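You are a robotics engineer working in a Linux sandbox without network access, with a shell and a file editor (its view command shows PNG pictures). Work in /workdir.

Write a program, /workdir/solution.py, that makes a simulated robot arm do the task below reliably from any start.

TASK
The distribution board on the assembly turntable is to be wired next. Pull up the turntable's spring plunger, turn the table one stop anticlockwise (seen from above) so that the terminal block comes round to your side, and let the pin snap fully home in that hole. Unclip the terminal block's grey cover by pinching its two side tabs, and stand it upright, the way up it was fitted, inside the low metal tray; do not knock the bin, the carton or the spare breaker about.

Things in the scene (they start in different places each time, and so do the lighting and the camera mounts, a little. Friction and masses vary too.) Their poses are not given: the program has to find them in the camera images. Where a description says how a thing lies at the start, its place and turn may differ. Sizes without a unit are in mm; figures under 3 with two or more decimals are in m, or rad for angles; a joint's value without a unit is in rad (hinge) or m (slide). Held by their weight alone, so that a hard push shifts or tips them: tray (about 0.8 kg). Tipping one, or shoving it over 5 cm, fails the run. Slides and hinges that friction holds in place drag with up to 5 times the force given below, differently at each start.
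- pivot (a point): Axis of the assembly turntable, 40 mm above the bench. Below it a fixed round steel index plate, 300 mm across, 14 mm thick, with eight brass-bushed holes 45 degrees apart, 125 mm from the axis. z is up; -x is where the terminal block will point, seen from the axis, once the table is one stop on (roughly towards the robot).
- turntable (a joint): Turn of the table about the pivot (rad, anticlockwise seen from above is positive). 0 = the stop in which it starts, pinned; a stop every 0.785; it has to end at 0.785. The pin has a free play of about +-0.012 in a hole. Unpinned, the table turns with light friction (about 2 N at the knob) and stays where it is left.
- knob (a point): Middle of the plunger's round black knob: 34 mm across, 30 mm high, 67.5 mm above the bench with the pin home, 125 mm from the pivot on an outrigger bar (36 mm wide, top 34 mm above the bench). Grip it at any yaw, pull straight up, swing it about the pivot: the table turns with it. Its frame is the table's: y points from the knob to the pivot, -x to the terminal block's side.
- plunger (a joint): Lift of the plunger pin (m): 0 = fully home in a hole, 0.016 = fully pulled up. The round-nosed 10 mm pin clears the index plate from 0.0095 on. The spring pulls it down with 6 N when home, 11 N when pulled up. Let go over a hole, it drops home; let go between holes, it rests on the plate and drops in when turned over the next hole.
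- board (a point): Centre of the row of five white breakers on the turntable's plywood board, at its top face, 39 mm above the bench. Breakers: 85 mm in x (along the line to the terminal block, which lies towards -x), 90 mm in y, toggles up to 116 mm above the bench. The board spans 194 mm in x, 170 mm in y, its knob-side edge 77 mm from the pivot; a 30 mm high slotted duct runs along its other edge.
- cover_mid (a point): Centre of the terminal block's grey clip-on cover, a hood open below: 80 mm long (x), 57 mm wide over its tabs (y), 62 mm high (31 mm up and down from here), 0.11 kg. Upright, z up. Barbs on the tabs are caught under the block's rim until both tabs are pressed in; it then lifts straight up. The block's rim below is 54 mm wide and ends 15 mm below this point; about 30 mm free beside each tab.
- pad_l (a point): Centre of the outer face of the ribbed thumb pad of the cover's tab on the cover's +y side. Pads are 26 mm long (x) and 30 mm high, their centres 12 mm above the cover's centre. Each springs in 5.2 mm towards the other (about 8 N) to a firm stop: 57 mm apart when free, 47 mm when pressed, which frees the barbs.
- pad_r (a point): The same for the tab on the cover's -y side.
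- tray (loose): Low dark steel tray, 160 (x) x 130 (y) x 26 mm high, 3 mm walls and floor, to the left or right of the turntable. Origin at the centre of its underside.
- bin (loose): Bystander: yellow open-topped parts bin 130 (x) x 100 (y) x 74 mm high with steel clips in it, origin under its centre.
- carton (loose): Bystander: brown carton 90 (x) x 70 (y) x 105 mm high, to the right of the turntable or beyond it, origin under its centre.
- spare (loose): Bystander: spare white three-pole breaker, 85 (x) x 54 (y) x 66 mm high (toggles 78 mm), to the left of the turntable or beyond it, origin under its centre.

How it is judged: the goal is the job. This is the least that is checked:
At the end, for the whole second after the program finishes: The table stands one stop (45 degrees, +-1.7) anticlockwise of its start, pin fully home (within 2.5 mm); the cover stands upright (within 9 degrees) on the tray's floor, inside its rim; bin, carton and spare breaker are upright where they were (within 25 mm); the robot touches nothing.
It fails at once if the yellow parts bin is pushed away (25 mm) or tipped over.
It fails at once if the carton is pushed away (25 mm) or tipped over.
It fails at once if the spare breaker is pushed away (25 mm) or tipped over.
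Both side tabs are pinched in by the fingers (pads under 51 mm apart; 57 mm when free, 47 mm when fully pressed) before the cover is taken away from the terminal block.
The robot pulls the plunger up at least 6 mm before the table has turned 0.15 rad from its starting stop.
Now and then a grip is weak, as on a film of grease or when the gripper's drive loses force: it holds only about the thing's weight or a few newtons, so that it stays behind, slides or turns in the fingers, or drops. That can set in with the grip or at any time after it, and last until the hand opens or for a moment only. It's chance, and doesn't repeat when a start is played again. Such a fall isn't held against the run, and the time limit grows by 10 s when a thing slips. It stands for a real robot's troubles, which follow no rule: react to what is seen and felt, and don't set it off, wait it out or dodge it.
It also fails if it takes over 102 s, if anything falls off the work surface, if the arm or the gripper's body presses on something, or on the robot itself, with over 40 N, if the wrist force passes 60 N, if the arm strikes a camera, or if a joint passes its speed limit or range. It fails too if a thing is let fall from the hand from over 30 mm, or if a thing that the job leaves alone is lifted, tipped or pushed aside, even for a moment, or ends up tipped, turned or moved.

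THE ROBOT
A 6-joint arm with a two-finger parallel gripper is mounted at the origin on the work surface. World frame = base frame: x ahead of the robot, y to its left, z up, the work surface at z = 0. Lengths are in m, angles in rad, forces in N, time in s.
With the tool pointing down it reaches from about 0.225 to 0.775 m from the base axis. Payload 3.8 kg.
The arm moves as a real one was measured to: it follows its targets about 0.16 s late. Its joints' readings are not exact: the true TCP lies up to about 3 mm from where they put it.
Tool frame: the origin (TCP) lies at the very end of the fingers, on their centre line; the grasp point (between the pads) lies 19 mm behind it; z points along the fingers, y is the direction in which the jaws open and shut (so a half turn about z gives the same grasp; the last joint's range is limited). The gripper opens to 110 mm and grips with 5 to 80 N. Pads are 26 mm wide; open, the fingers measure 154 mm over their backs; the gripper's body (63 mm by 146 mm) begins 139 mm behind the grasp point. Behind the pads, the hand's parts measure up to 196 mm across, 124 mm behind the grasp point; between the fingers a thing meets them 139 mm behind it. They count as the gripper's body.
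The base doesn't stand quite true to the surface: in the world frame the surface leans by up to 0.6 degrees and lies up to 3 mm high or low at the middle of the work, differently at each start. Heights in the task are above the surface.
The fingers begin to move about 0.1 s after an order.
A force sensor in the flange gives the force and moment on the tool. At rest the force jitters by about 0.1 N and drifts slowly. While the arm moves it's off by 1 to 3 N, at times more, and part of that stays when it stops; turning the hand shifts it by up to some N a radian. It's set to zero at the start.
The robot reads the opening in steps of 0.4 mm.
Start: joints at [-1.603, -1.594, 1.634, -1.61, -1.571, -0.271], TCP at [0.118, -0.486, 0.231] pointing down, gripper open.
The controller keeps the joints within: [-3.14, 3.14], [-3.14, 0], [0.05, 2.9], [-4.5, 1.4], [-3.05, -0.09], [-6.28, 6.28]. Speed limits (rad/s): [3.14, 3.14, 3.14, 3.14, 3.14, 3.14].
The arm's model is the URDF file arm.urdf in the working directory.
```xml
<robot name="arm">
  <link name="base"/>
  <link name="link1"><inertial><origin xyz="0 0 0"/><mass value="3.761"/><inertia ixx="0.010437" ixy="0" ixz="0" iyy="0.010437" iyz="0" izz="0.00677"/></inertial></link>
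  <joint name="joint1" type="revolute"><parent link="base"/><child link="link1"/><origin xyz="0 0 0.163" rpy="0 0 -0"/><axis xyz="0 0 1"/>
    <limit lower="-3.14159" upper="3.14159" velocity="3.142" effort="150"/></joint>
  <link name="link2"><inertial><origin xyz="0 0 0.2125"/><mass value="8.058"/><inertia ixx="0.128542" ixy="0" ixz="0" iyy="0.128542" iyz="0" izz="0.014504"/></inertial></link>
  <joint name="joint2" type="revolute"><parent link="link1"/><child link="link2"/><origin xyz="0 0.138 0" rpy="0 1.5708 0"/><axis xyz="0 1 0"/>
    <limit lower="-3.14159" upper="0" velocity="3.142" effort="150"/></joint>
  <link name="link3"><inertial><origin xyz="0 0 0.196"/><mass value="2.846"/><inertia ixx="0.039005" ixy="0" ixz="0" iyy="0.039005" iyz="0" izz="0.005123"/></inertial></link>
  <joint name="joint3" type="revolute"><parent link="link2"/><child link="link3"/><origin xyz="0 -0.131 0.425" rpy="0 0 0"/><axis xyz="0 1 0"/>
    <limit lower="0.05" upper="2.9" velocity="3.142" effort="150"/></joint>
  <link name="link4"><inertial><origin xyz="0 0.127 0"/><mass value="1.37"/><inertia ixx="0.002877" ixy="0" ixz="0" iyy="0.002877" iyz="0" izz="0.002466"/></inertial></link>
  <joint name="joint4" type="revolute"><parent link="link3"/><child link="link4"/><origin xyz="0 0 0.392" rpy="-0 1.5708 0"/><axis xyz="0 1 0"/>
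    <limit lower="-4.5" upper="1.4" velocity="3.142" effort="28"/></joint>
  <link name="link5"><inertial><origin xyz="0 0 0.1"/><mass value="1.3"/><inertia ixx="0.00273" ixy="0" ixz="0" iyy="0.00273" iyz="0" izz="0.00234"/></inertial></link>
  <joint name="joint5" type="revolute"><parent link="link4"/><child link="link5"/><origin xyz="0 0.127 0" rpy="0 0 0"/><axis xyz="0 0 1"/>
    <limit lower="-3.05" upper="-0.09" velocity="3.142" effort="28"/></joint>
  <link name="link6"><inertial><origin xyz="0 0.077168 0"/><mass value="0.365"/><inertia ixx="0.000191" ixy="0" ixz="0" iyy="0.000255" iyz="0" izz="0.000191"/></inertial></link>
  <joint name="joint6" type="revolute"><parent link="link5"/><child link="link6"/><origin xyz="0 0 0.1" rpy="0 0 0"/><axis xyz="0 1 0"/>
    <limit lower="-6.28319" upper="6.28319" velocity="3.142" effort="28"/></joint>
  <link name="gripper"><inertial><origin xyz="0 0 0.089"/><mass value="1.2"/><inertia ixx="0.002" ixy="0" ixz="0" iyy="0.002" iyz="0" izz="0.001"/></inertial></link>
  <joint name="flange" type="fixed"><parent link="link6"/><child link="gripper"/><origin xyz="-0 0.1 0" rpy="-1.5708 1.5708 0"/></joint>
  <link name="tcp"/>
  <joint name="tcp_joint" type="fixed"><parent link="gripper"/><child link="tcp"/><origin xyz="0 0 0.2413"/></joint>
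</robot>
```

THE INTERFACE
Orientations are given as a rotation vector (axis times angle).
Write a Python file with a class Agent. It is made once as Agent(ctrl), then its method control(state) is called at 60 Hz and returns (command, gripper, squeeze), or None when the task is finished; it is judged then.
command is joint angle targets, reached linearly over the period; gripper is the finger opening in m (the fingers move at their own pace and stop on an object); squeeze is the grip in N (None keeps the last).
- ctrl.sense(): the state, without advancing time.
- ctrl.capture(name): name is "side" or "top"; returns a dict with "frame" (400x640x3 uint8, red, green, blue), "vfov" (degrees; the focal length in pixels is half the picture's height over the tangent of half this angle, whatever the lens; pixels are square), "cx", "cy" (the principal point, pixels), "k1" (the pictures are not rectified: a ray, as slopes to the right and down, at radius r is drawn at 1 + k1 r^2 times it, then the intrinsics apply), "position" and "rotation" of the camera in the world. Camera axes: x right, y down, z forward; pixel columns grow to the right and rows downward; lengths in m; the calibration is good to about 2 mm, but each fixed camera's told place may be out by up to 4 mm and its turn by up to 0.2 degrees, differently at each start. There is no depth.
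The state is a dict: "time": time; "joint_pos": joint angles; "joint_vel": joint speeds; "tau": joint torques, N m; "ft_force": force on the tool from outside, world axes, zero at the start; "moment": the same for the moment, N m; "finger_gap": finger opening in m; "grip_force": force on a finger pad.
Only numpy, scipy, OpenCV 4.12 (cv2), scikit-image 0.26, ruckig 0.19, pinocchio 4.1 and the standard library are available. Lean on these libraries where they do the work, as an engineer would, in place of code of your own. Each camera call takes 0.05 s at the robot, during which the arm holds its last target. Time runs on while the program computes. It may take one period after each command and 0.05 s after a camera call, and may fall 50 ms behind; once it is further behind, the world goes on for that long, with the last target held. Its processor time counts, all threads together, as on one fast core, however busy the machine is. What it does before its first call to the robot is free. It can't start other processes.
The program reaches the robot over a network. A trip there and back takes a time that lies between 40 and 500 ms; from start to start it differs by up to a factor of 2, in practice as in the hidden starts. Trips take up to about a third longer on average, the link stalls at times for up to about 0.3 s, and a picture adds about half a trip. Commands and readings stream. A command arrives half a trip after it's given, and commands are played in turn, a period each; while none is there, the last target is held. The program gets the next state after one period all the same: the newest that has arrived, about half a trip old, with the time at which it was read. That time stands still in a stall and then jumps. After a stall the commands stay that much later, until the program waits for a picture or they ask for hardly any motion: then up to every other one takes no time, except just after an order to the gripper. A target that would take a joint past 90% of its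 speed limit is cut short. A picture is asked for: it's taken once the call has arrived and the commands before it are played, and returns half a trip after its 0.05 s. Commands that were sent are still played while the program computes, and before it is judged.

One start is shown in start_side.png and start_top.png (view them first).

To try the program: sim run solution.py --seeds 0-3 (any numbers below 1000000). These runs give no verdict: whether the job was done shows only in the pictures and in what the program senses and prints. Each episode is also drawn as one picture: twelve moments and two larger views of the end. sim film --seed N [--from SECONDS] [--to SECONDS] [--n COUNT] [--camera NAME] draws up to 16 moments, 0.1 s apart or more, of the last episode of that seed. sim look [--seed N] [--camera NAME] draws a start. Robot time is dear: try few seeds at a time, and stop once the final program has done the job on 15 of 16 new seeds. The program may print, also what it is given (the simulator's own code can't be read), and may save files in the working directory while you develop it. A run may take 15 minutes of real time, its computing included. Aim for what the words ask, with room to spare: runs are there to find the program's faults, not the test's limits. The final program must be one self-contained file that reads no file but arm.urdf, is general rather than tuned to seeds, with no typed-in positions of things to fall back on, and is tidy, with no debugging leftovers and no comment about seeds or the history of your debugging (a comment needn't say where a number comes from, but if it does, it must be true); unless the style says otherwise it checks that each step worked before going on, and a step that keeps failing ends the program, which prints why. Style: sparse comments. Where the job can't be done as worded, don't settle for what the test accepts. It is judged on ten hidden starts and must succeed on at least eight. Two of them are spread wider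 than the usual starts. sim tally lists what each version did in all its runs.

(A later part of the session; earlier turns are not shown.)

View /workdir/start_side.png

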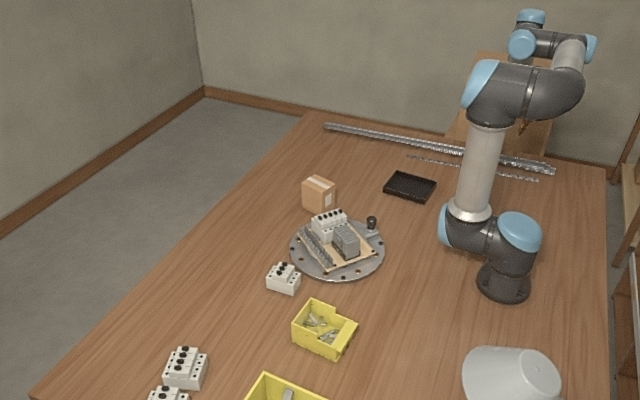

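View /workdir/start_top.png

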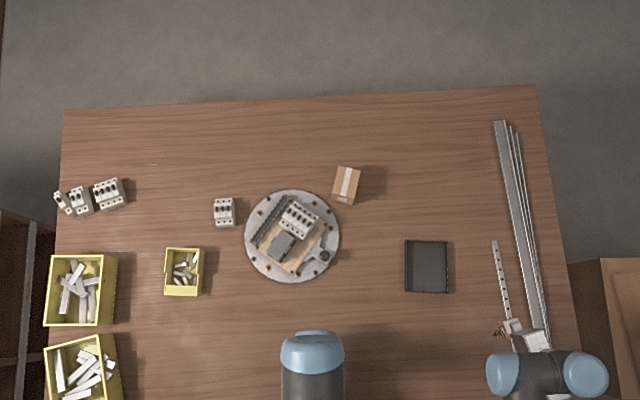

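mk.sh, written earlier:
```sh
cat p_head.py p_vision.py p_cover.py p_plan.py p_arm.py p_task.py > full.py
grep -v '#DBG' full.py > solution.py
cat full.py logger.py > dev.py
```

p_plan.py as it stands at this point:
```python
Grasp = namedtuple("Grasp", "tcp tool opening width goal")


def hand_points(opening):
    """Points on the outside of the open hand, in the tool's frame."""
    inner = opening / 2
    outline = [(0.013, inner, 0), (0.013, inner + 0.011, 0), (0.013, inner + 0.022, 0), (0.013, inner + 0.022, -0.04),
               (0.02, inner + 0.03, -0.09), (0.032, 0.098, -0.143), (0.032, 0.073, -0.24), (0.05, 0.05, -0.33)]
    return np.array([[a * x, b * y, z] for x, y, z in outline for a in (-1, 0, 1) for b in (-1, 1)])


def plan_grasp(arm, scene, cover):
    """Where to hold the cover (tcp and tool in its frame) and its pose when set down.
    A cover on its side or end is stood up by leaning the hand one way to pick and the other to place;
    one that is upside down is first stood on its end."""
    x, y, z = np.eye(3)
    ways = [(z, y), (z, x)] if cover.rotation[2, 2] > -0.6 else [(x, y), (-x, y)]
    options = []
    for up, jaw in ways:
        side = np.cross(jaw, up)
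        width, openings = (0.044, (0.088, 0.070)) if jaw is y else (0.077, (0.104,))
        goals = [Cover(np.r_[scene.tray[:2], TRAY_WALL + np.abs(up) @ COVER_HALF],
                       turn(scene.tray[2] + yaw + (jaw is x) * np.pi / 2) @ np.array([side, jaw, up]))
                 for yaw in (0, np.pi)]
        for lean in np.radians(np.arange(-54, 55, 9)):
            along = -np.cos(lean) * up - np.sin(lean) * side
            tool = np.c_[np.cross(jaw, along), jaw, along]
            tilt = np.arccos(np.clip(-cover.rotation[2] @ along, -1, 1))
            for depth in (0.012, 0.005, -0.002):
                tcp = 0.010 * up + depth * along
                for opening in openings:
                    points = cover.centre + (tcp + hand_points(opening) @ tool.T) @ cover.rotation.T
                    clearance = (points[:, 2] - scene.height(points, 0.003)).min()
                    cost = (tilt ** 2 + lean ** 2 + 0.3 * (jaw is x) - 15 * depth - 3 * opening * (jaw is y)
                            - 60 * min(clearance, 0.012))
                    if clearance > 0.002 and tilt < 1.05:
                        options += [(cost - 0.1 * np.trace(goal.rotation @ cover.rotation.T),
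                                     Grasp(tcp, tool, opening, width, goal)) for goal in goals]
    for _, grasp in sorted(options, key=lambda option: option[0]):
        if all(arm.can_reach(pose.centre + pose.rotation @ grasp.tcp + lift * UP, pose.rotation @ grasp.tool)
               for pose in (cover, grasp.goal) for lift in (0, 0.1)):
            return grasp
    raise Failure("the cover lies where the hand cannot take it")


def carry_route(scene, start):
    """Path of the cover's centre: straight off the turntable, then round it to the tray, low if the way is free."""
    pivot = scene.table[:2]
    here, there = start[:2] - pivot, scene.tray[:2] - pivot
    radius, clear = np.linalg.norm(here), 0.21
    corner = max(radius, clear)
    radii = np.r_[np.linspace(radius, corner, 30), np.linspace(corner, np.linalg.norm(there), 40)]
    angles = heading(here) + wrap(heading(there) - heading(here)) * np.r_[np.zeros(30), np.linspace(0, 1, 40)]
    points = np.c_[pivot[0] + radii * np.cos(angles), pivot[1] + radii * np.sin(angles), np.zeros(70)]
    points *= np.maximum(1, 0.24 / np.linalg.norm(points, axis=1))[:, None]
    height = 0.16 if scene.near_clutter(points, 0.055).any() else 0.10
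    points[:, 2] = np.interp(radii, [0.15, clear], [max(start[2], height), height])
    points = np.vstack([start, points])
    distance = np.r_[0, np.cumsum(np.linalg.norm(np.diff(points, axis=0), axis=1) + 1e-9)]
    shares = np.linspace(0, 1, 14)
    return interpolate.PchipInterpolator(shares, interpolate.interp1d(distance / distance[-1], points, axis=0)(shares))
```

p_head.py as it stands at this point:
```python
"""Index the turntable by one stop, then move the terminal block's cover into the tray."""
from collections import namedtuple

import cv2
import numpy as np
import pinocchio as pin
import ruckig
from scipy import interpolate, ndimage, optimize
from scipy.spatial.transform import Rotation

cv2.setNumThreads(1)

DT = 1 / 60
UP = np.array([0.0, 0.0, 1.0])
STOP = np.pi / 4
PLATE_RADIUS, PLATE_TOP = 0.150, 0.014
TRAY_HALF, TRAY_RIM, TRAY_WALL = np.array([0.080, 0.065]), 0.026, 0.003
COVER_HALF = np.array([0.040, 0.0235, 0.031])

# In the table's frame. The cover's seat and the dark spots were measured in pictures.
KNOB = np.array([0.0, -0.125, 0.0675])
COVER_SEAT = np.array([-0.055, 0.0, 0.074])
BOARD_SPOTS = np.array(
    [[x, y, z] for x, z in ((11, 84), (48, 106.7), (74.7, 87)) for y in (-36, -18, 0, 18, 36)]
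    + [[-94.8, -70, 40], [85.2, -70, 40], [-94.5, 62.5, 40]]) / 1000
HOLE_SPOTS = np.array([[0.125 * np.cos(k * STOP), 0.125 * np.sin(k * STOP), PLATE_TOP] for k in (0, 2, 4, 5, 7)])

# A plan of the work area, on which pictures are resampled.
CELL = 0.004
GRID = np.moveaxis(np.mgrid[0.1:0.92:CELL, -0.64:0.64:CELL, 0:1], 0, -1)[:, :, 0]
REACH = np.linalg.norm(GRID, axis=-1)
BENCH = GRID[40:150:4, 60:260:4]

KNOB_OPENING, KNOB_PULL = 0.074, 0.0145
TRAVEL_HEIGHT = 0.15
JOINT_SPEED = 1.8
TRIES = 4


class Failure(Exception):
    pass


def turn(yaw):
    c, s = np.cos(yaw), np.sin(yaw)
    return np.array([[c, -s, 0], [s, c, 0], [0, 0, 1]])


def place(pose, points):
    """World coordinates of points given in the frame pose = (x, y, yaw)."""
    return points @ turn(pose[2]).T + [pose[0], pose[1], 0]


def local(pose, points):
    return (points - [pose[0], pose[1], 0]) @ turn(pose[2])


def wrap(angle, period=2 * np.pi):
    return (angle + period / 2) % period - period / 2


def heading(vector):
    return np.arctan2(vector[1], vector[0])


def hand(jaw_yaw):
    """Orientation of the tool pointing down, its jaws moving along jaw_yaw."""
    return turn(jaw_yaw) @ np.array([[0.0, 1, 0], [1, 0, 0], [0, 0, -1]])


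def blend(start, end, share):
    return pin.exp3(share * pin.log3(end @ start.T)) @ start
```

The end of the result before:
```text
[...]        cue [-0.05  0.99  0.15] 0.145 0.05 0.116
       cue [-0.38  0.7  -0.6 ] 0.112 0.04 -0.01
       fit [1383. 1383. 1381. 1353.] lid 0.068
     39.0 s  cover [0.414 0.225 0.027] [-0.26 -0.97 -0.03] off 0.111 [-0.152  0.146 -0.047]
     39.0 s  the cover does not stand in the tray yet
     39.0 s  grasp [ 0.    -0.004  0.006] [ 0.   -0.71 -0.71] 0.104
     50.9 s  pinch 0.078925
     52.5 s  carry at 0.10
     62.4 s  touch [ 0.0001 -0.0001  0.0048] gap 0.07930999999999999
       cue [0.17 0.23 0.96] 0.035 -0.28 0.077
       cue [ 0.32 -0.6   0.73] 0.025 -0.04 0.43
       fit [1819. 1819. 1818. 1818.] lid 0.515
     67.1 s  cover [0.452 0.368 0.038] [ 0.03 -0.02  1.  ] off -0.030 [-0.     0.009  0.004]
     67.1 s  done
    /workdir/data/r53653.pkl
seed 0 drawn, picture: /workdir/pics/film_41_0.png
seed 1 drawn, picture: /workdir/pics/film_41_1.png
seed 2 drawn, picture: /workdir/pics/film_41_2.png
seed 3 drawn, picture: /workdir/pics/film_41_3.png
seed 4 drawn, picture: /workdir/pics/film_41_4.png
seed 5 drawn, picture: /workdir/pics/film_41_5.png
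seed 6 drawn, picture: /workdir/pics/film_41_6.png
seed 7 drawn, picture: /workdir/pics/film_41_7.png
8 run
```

```bash
cd /workdir; python - <<'E'
s=open('p_plan.py').read()
a=s.index("    x, y, z = np.eye(3)"); b=s.index("    raise Failure")
s=s[:a]+'''    def clearance(pose, points):
        points = pose.centre + points @ pose.rotation.T
        return min((points[:, 2] - scene.height(points, 0.003)).min(), 0.012)

    x, y, z = np.eye(3)
    outward = turn(heading(scene.tray))[:, 0]
    options = []
    for up, jaw in [(z, y), (z, x)] if cover.rotation[2, 2] > -0.6 else [(x, y), (-x, y)]:
        side = np.cross(jaw, up)
        width, openings = (0.044, (0.088, 0.070)) if jaw is y else (0.079, (0.104,))
        quarters = range(4) if up is not z else (0, 2) if jaw is y else (1, 3)
        goals = [Cover(np.r_[scene.tray[:2], TRAY_WALL + np.abs(up) @ COVER_HALF],
                       turn(scene.tray[2] + quarter * np.pi / 2) @ np.array([side, jaw, up])) for quarter in quarters]
        for lean, depth, opening in product(np.radians(np.arange(-54, 55, 9)), (0.012, 0.005, -0.002), openings):
            along = -np.cos(lean) * up - np.sin(lean) * side
            tcp, tool = 0.010 * up + depth * along, np.c_[np.cross(jaw, along), jaw, along]
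            tilt = np.arccos(np.clip(-cover.rotation[2] @ along, -1, 1))
            room = clearance(cover, tcp + hand_points(opening) @ tool.T) if tilt < 1.05 else 0
            if room < 0.002:
                continue
            cost = tilt ** 2 + lean ** 2 + 0.3 * (jaw is x) - 15 * depth - 3 * opening * (jaw is y) - 60 * room
            for goal in goals:
                # On its end, a lid that faces away from the base would be hard to reach afterwards.
                extra = (max(0.0, goal.rotation[:, 2] @ outward) - 0.1 * np.trace(goal.rotation @ cover.rotation.T)
                         - 60 * min(0.0, clearance(goal, tcp + hand_points(width + 0.024) @ tool.T)))
                options.append((cost + extra, Grasp(tcp, tool, opening, width, goal)))
    for _, grasp in sorted(options, key=lambda option: option[0]):
        if all(arm.can_reach(pose.centre + pose.rotation @ (grasp.tcp - back * grasp.tool[:, 2]) + lift * UP,
                             pose.rotation @ grasp.tool)
               for pose in (cover, grasp.goal) for back, lift in ((0, 0), (0.06, 0.08))):
            return grasp
'''+s[b:]
open('p_plan.py','w').write(s)
s=open('p_head.py').read().replace("namedtuple\n","namedtuple\nfrom itertools import product\n");open('p_head.py','w').write(s)
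E
sh mk.sh
cat > inject2.py <<'E'

_B=Agent
class Agent(_B):
    stage='';n=0;on=False
    def say(s,t):
        super().say(t); s.stage=t.split()[0]; s.p0=s.arm.position.copy(); s.k=0
    def control(s,st):
        c=super().control(st)
        if c is None: return c
        case=CASES[int(np.argmin(abs(np.array([.6378,.4852,.6649,.6135,.5682,.5262,.5393,.6185,.599,.6334])-s.seen[0])))]
        stage,dist,opening,ticks=case
        if not s.on and s.stage==stage and (stage!='walls' or c[2]==20) and np.linalg.norm(s.arm.position-s.p0)>=dist: s.on=True; print('inject',case)
        if s.on and s.n<ticks:
            s.n+=1; return c[0],opening,c[2]
        return c
CASES=[('walls',0,.040,130),('pull',0,.038,15),('carry',.05,.062,22),('carry',.075,.062,22),('first',.03,.038,15),('first',.02,.07,70),('pinch',0,.062,45),('pinch',.022,.062,22),('pinch',.06,.062,22),('first',.078,.06,90)]
E
cat full.py inject2.py logger.py > dev_slip.py; sim run dev_slip.py --seeds 0-9 | grep -v -E "cue|fit|walls " | tee /tmp/out.txt
```

```text
seed 0: ran (50.53 s, 0.99 s of it while the program computed)
  peaks (forces smoothed over 0.04 s; joint_speed as a share of its limit): {'wrist_N': 33.6, 'joint_speed': 0.4}
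  printed:
      5.6 s  probe 0.0404 [-17.4  -3.    7.9] [ 0.0067  0.     -0.0004]
      8.0 s  probe 0.0400 [17.9  0.8 -8.2] [-0.007  -0.0002  0.0002]
    inject ('walls', 0, 0.04, 130)
     12.0 s  pull [  3.    0.1 -10.5] 0.030799999999999998
     13.1 s  first [ 1.2  3.9 -9.9] 0.030799999999999998
     15.7 s  end [ -0.7  -4.7 -10.1] 0.030799999999999998
     18.7 s  probe 0.0400 [-17.4  -1.9   9. ] [ 0.0072 -0.0001 -0.0005]
     21.2 s  probe 0.0416 [18.  -0.2 -9.5] [-0.0068 -0.0003  0.0004]
     23.8 s  table at 44.1 degrees, pin home
     23.8 s  grasp [ 0.     0.    -0.002] [-0. -0. -1.] 0.07
     29.6 s  pinch 0.044274999999999995
     31.2 s  carry at 0.10
     44.0 s  touch [ 0.0001 -0.     -0.0018] gap 0.04543
     47.5 s  cover [ 0.494 -0.316  0.028] [ 0.   -0.02  1.  ] off -0.035 [ 0.005  0.003 -0.006]
     47.5 s  done
    /workdir/data/r7210.pkl
seed 1: ran (70.42 s, 0.97 s of it while the program computed)
  peaks (forces smoothed over 0.04 s; joint_speed as a share of its limit): {'wrist_N': 41.07, 'joint_speed': 0.4}
  printed:
      6.2 s  probe 0.0316 [-5.8 -0.8  3.3] [ 0.0084  0.     -0.0002]
      8.9 s  probe 0.0481 [17.6  0.5 -9.4] [-0.003  -0.0002  0.0006]
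     11.7 s  probe 0.0412 [-17.3  -2.3  10.3] [ 0.0148 -0.0002 -0.0006]
     15.2 s  pull [  8.1  -3.5 -11.8] 0.030799999999999998
    inject ('pull', 0, 0.038, 15)
     17.2 s  first [-32.2  10.2  23.3] 0.031184999999999997
     17.2 s  the knob did not follow the hand
     20.3 s  table at 0.6 degrees, pin not home
     27.5 s  pull [  5.2  -1.  -11.7] 0.030799999999999998
     29.4 s  first [ -6.5   1.9 -11. ] 0.030799999999999998
     32.9 s  end [-12.1  -2.3 -10.7] 0.030799999999999998
     36.4 s  probe 0.0435 [-17.8  -0.    7.4] [ 0.0071 -0.0003 -0.0004]
     39.4 s  probe 0.0416 [17.8 -2.8 -8.6] [-0.0086 -0.0002  0.0004]
     42.0 s  table at 44.4 degrees, pin home
     42.0 s  grasp [ 0.     0.    -0.002] [-0. -0. -1.] 0.07
     48.0 s  pinch 0.044274999999999995
     49.7 s  carry at 0.10
     62.3 s  touch [0.     0.     0.0011] gap 0.04543
     67.0 s  cover [0.338 0.401 0.04 ] [ 0.04 -0.05  1.  ] off -0.034 [0.004 0.005 0.006]
     67.0 s  done
    /workdir/data/r85676.pkl
seed 2: ran (98.82 s, 2.47 s of it while the program computed)
  peaks (forces smoothed over 0.04 s; joint_speed as a share of its limit): {'wrist_N': 33.13, 'joint_speed': 0.55}
  printed:
      6.2 s  probe 0.0439 [-17.8  -3.2   7.8] [ 0.0066 -0.     -0.0004]
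      9.1 s  probe 0.0400 [17.8  0.6 -8.2] [-0.0088 -0.0003  0.0002]
     12.4 s  pull [  1.9   2.5 -10.9] 0.030799999999999998
     13.6 s  first [ -0.8   6.6 -10.6] 0.030799999999999998
     17.1 s  end [ -6.4   2.6 -10.8] 0.030799999999999998
     20.7 s  probe 0.0404 [-17.9  -1.8   8.2] [ 0.0072 -0.0001 -0.0004]
     23.7 s  probe 0.0416 [17.4 -0.2 -8.7] [-0.007  -0.0003  0.0004]
     26.5 s  table at 44.2 degrees, pin home
     26.5 s  grasp [ 0.     0.    -0.002] [-0. -0. -1.] 0.07
     32.9 s  pinch 0.044274999999999995
     34.6 s  carry at 0.10
    inject ('carry', 0.05, 0.062, 22)
     36.1 s  the cover slipped out of the fingers
     38.6 s  cover [0.416 0.087 0.031] [ 0.01  0.07 -1.  ] off 0.365 [-0.191  0.058 -0.043]
     38.6 s  the cover does not stand in the tray yet
     38.6 s  grasp [-0.006  0.     0.004] [0.71 0.   0.71] 0.088
     50.9 s  pinch 0.046584999999999994
     52.6 s  carry at 0.10
     64.3 s  touch [ 0.     -0.      0.0018] gap 0.046584999999999994
     68.0 s  cover [ 0.548 -0.303  0.038] [-0.02  1.    0.06] off -0.030 [ 0.006  0.002 -0.005]
     68.0 s  the cover does not stand in the tray yet
     68.0 s  grasp [0.008 0.    0.002] [ 0.71  0.   -0.71] 0.088
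     79.9 s  pinch 0.04466
     81.6 s  carry at 0.10
     91.5 s  touch [ 0.0001 -0.0001  0.0026] gap 0.04543
     95.3 s  cover [ 0.542 -0.302  0.029] [ 0.06 -0.03  1.  ] off -0.035 [ 0.     0.003 -0.005]
     95.3 s  done
    /workdir/data/r22979.pkl
seed 3: stopped at 102.01 s: out of time (102.01 s, 1.68 s of it while the program computed)
  peaks (forces smoothed over 0.04 s; joint_speed as a share of its limit): {'wrist_N': 34.22, 'joint_speed': 0.52}
  printed:
      6.2 s  probe 0.0450 [-17.4  -2.4   9.7] [ 0.007   0.     -0.0006]
      9.2 s  probe 0.0408 [17.8  0.4 -9.5] [-0.0093 -0.0003  0.0004]
     12.5 s  pull [ -0.2   0.  -11. ] 0.030799999999999998
     14.6 s  first [ -4.2   2.9 -10.9] 0.030799999999999998
     18.1 s  end [ -5.8  -1.3 -10.3] 0.030799999999999998
     21.7 s  probe 0.0420 [-17.5  -0.3   7.5] [ 0.0072 -0.0003 -0.0004]
     24.7 s  probe 0.0412 [17.5 -2.7 -8.1] [-0.0078 -0.0001  0.0004]
     27.3 s  table at 44.2 degrees, pin home
     27.3 s  grasp [ 0.     0.    -0.002] [-0. -0. -1.] 0.07
     33.4 s  pinch 0.044274999999999995
     35.1 s  carry at 0.10
    inject ('carry', 0.075, 0.062, 22)
     36.8 s  the cover slipped out of the fingers
     39.3 s  cover [ 0.317 -0.034  0.028] [ 0.04 -0.06 -1.  ] off 0.383 [-0.242 -0.041 -0.046]
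     39.3 s  the cover does not stand in the tray yet
     39.3 s  grasp [0.007 0.    0.004] [-0.59 -0.    0.81] 0.088
     51.3 s  pinch 0.04543
     53.0 s  carry at 0.10
     65.3 s  touch [ 0.     -0.0001  0.0012] gap 0.0462
     70.4 s  cover [0.481 0.416 0.041] [ 0.19 -0.98  0.01] off -0.030 [-0.002  0.003 -0.002]
     70.4 s  the cover does not stand in the tray yet
     70.4 s  grasp [0.008 0.    0.002] [ 0.71  0.   -0.71] 0.088
     83.4 s  pinch 0.045044999999999995
     85.3 s  carry at 0.10
     96.8 s  touch [ 0.0002  0.0001 -0.0035] gap 0.0462
seed 4: ran (61.01 s, 1.05 s of it while the program computed)
  peaks (forces smoothed over 0.04 s; joint_speed as a share of its limit): {'wrist_N': 34.25, 'joint_speed': 0.54}
  printed:
      5.7 s  probe 0.0397 [-17.6  -2.4   9.5] [ 0.0069  0.     -0.0005]
      8.2 s  probe 0.0408 [17.4  0.6 -9.6] [-0.0067 -0.0002  0.0004]
     11.2 s  pull [  2.9   0.5 -10.9] 0.030799999999999998
     12.3 s  first [  1.5   5.  -11.2] 0.030799999999999998
    inject ('first', 0.03, 0.038, 15)
     14.4 s  end [-4.7  6.2  0.1] 0.030799999999999998
     14.4 s  the knob did not follow the hand
     17.4 s  table at 28.9 degrees, pin not home
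     23.4 s  pull [  3.   -2.4 -10.6] 0.030799999999999998
     24.5 s  first [ -2.    1.1 -10.9] 0.030799999999999998
     25.9 s  end [ -1.9   1.1 -10.2] 0.030799999999999998
     29.2 s  probe 0.0404 [-17.7  -1.4   9.3] [ 0.0072 -0.0001 -0.0005]
     31.9 s  probe 0.0416 [17.9 -1.5 -9.1] [-0.007  -0.0002  0.0004]
     34.4 s  table at 44.2 degrees, pin home
     34.4 s  grasp [ 0.     0.    -0.002] [-0. -0. -1.] 0.07
     39.9 s  pinch 0.044274999999999995
     41.5 s  carry at 0.10
     53.3 s  touch [ 0.0001 -0.      0.0001] gap 0.04543
     57.7 s  cover [0.4   0.304 0.039] [-0.05  0.01  1.  ] off -0.030 [0.007 0.005 0.005]
     57.7 s  done
    /workdir/data/r54239.pkl
seed 5: ran (61.53 s, 0.92 s of it while the program computed)
  peaks (forces smoothed over 0.04 s; joint_speed as a share of its limit): {'wrist_N': 34.39, 'joint_speed': 0.51}
  printed:
      5.8 s  probe 0.0362 [-18.1  -1.7  10.3] [ 0.007  -0.     -0.0006]
      8.4 s  probe 0.0412 [ 17.3  -0.2 -10. ] [-0.0049 -0.0003  0.0005]
     11.7 s  pull [  1.4   0.5 -11.4] 0.030799999999999998
     12.7 s  first [ -1.9   4.3 -11. ] 0.030799999999999998
    inject ('first', 0.02, 0.07, 70)
     14.5 s  end [-4.5  5.   2.1] 0.07007
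     14.5 s  the knob did not follow the hand
     16.9 s  table at 21.9 degrees, pin not home
     22.9 s  pull [  2.6  -1.  -11.3] 0.030799999999999998
     24.0 s  first [ -3.5   1.6 -11.2] 0.030799999999999998
     25.8 s  end [ -2.8   2.1 -10.7] 0.030799999999999998
     29.1 s  probe 0.0416 [-17.4  -0.9   8.9] [ 0.0072 -0.0002 -0.0005]
     31.7 s  probe 0.0416 [17.5 -1.6 -9.7] [-0.0076 -0.0002  0.0005]
     34.1 s  table at 44.5 degrees, pin home
     34.1 s  grasp [ 0.     0.    -0.002] [-0. -0. -1.] 0.07
     39.8 s  pinch 0.044274999999999995
     41.4 s  carry at 0.10
     55.1 s  touch [-0.      0.0001 -0.0031] gap 0.04543
     58.5 s  cover [ 0.358 -0.392  0.029] [ 0.02 -0.1   1.  ] off -0.031 [ 0.001  0.005 -0.005]
     58.5 s  done
    /workdir/data/r46244.pkl
seed 6: ran (60.85 s, 1.5 s of it while the program computed)
  peaks (forces smoothed over 0.04 s; joint_speed as a share of its limit): {'wrist_N': 34.33, 'joint_speed': 0.51}
  printed:
      5.6 s  probe 0.0443 [-17.5  -3.   10.4] [ 0.007  -0.     -0.0006]
      8.4 s  probe 0.0412 [18.   0.6 -9.2] [-0.009  -0.0003  0.0005]
     11.8 s  pull [  1.7   0.9 -10.6] 0.030799999999999998
     13.0 s  first [ -2.6   4.6 -10.9] 0.030799999999999998
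     15.9 s  end [ -3.7  -3.5 -11.1] 0.030799999999999998
     19.2 s  probe 0.0423 [-17.8  -0.6   8.9] [ 0.0072 -0.0002 -0.0004]
     22.0 s  probe 0.0416 [18.1 -2.5 -9.2] [-0.008  -0.0002  0.0004]
     24.4 s  table at 44.2 degrees, pin home
     24.4 s  grasp [ 0.     0.    -0.002] [-0. -0. -1.] 0.07
     29.9 s  pinch 0.044274999999999995
    inject ('pinch', 0, 0.062, 45)
     31.6 s  the cover slipped out of the fingers
     33.8 s  cover [ 0.489 -0.039  0.079] [0.01 0.09 1.  ] off 0.292 [0.004 0.001 0.005]
     33.8 s  the cover does not stand in the tray yet
     33.8 s  grasp [ 0.     0.    -0.002] [-0. -0. -1.] 0.07
     40.0 s  pinch 0.044274999999999995
     41.7 s  carry at 0.10
     54.2 s  touch [ 0.     -0.      0.0005] gap 0.04543
     57.6 s  cover [ 0.374 -0.383  0.028] [ 0.03 -0.05  1.  ] off -0.037 [ 0.001  0.001 -0.006]
     57.6 s  done
    /workdir/data/r36481.pkl
seed 7: ran (67.07 s, 1.68 s of it while the program computed)
  peaks (forces smoothed over 0.04 s; joint_speed as a share of its limit): {'wrist_N': 33.58, 'joint_speed': 0.39}
  printed:
      5.8 s  probe 0.0420 [-18.   -2.6   9.3] [ 0.0068 -0.     -0.0005]
      8.4 s  probe 0.0404 [17.4  0.4 -8.4] [-0.0078 -0.0003  0.0003]
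     11.7 s  pull [  1.8   1.7 -10.8] 0.030799999999999998
     12.8 s  first [ -1.5   7.2 -10.3] 0.030799999999999998
     16.4 s  end [ -7.4  -0.8 -10.5] 0.030799999999999998
     19.5 s  probe 0.0416 [-17.1  -1.9   9. ] [ 0.0072 -0.0001 -0.0005]
     22.2 s  probe 0.0420 [18.  -0.9 -9.2] [-0.0076 -0.0003  0.0004]
     24.8 s  table at 44.3 degrees, pin home
     24.8 s  grasp [ 0.     0.    -0.002] [-0. -0. -1.] 0.07
     30.6 s  pinch 0.044274999999999995
    inject ('pinch', 0.022, 0.062, 22)
     32.2 s  the cover slipped out of the fingers
     34.7 s  cover [0.572 0.081 0.085] [-0.02 -0.01  1.  ] off 0.247 [0.006 0.002 0.011]
     34.7 s  the cover does not stand in the tray yet
     34.7 s  grasp [ 0.     0.    -0.002] [-0. -0. -1.] 0.088
     46.3 s  pinch 0.04466
     48.0 s  carry at 0.10
     59.1 s  touch [0.0001 0.0001 0.0018] gap 0.04543
     63.8 s  cover [0.451 0.366 0.038] [-0.03 -0.02  1.  ] off -0.030 [-0.001  0.007  0.004]
     63.8 s  done
    /workdir/data/r53653.pkl
seed 8: ran (67.2 s, 1.74 s of it while the program computed)
  peaks (forces smoothed over 0.04 s; joint_speed as a share of its limit): {'wrist_N': 33.72, 'joint_speed': 0.37}
  printed:
      5.8 s  probe 0.0431 [-17.1  -2.5   9.7] [ 0.007   0.     -0.0005]
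      8.4 s  probe 0.0412 [17.4  0.5 -8.9] [-0.0084 -0.0003  0.0004]
     11.4 s  pull [  0.6   1.  -11. ] 0.030799999999999998
     13.3 s  first [ -4.7   3.1 -10.4] 0.030799999999999998
     16.9 s  end [ -8.    2.6 -10.7] 0.030799999999999998
     19.9 s  probe 0.0412 [-17.9   1.    7.9] [ 0.0071 -0.0003 -0.0003]
     22.5 s  probe 0.0416 [17.7 -3.3 -8.1] [-0.0074 -0.0001  0.0004]
     25.2 s  table at 44.2 degrees, pin home
     25.2 s  grasp [ 0.     0.    -0.002] [-0. -0. -1.] 0.07
     30.6 s  pinch 0.044274999999999995
    inject ('pinch', 0.06, 0.062, 22)
     32.1 s  carry at 0.10
     32.4 s  the cover slipped out of the fingers
     34.8 s  cover [0.551 0.056 0.085] [-0.03  0.07  1.  ] off 0.248 [0.006 0.002 0.011]
     34.8 s  the cover does not stand in the tray yet
     34.8 s  grasp [ 0.     0.    -0.002] [-0. -0. -1.] 0.07
     45.9 s  pinch 0.045044999999999995
     47.5 s  carry at 0.10
     59.6 s  touch [ 0.      0.0001 -0.0007] gap 0.045814999999999995
     64.1 s  cover [0.445 0.344 0.04 ] [0.01 0.   1.  ] off -0.035 [-0.003  0.006  0.006]
     64.1 s  done
    /workdir/data/r18776.pkl
seed 9: ran (66.83 s, 1.04 s of it while the program computed)
  peaks (forces smoothed over 0.04 s; joint_speed as a share of its limit): {'wrist_N': 33.48, 'joint_speed': 0.4}
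  printed:
      6.2 s  probe 0.0481 [-16.8  -2.    8.5] [ 0.0071 -0.     -0.0005]
      9.2 s  probe 0.0412 [17.5  0.  -8.9] [-0.0109 -0.0002  0.0004]
     12.8 s  pull [  2.4  -1.1 -11.1] 0.030799999999999998
     14.1 s  first [ -1.8   0.8 -11.1] 0.030799999999999998
    inject ('first', 0.078, 0.06, 90)
     16.9 s  end [-6.  -2.   1.1] 0.060059999999999995
     16.9 s  the knob did not follow the hand
     20.4 s  table at 38.0 degrees, pin not home
     27.9 s  pull [  3.6  -1.3 -11. ] 0.030799999999999998
     29.1 s  first [ -1.   -2.  -11.1] 0.030799999999999998
     30.3 s  end [ -1.1  -2.2 -10.4] 0.030799999999999998
     34.0 s  probe 0.0404 [-17.8   1.1   7. ] [ 0.007  -0.0003 -0.0003]
     37.1 s  probe 0.0412 [18.2 -3.5 -7.3] [-0.0071 -0.      0.0003]
     39.8 s  table at 44.0 degrees, pin home
     39.8 s  grasp [ 0.     0.    -0.002] [-0. -0. -1.] 0.07
     46.1 s  pinch 0.044274999999999995
     47.9 s  carry at 0.10
     59.6 s  touch [ 0.    -0.     0.002] gap 0.04543
     63.2 s  cover [ 0.455 -0.351  0.032] [0.   0.02 1.  ] off -0.033 [ 0.006  0.003 -0.002]
     63.2 s  done
    /workdir/data/r41735.pkl
seed 0 drawn, picture: /workdir/pics/film_51_0.png
seed 1 drawn, picture: /workdir/pics/film_51_1.png
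seed 2 drawn, picture: /workdir/pics/film_51_2.png
seed 3 drawn, picture: /workdir/pics/film_51_3.png
seed 4 drawn, picture: /workdir/pics/film_51_4.png
seed 5 drawn, picture: /workdir/pics/film_51_5.png
seed 6 drawn, picture: /workdir/pics/film_51_6.png
seed 7 drawn, picture: /workdir/pics/film_51_7.png
seed 8 drawn, picture: /workdir/pics/film_51_8.png
seed 9 drawn, picture: /workdir/pics/film_51_9.png
10 run
```

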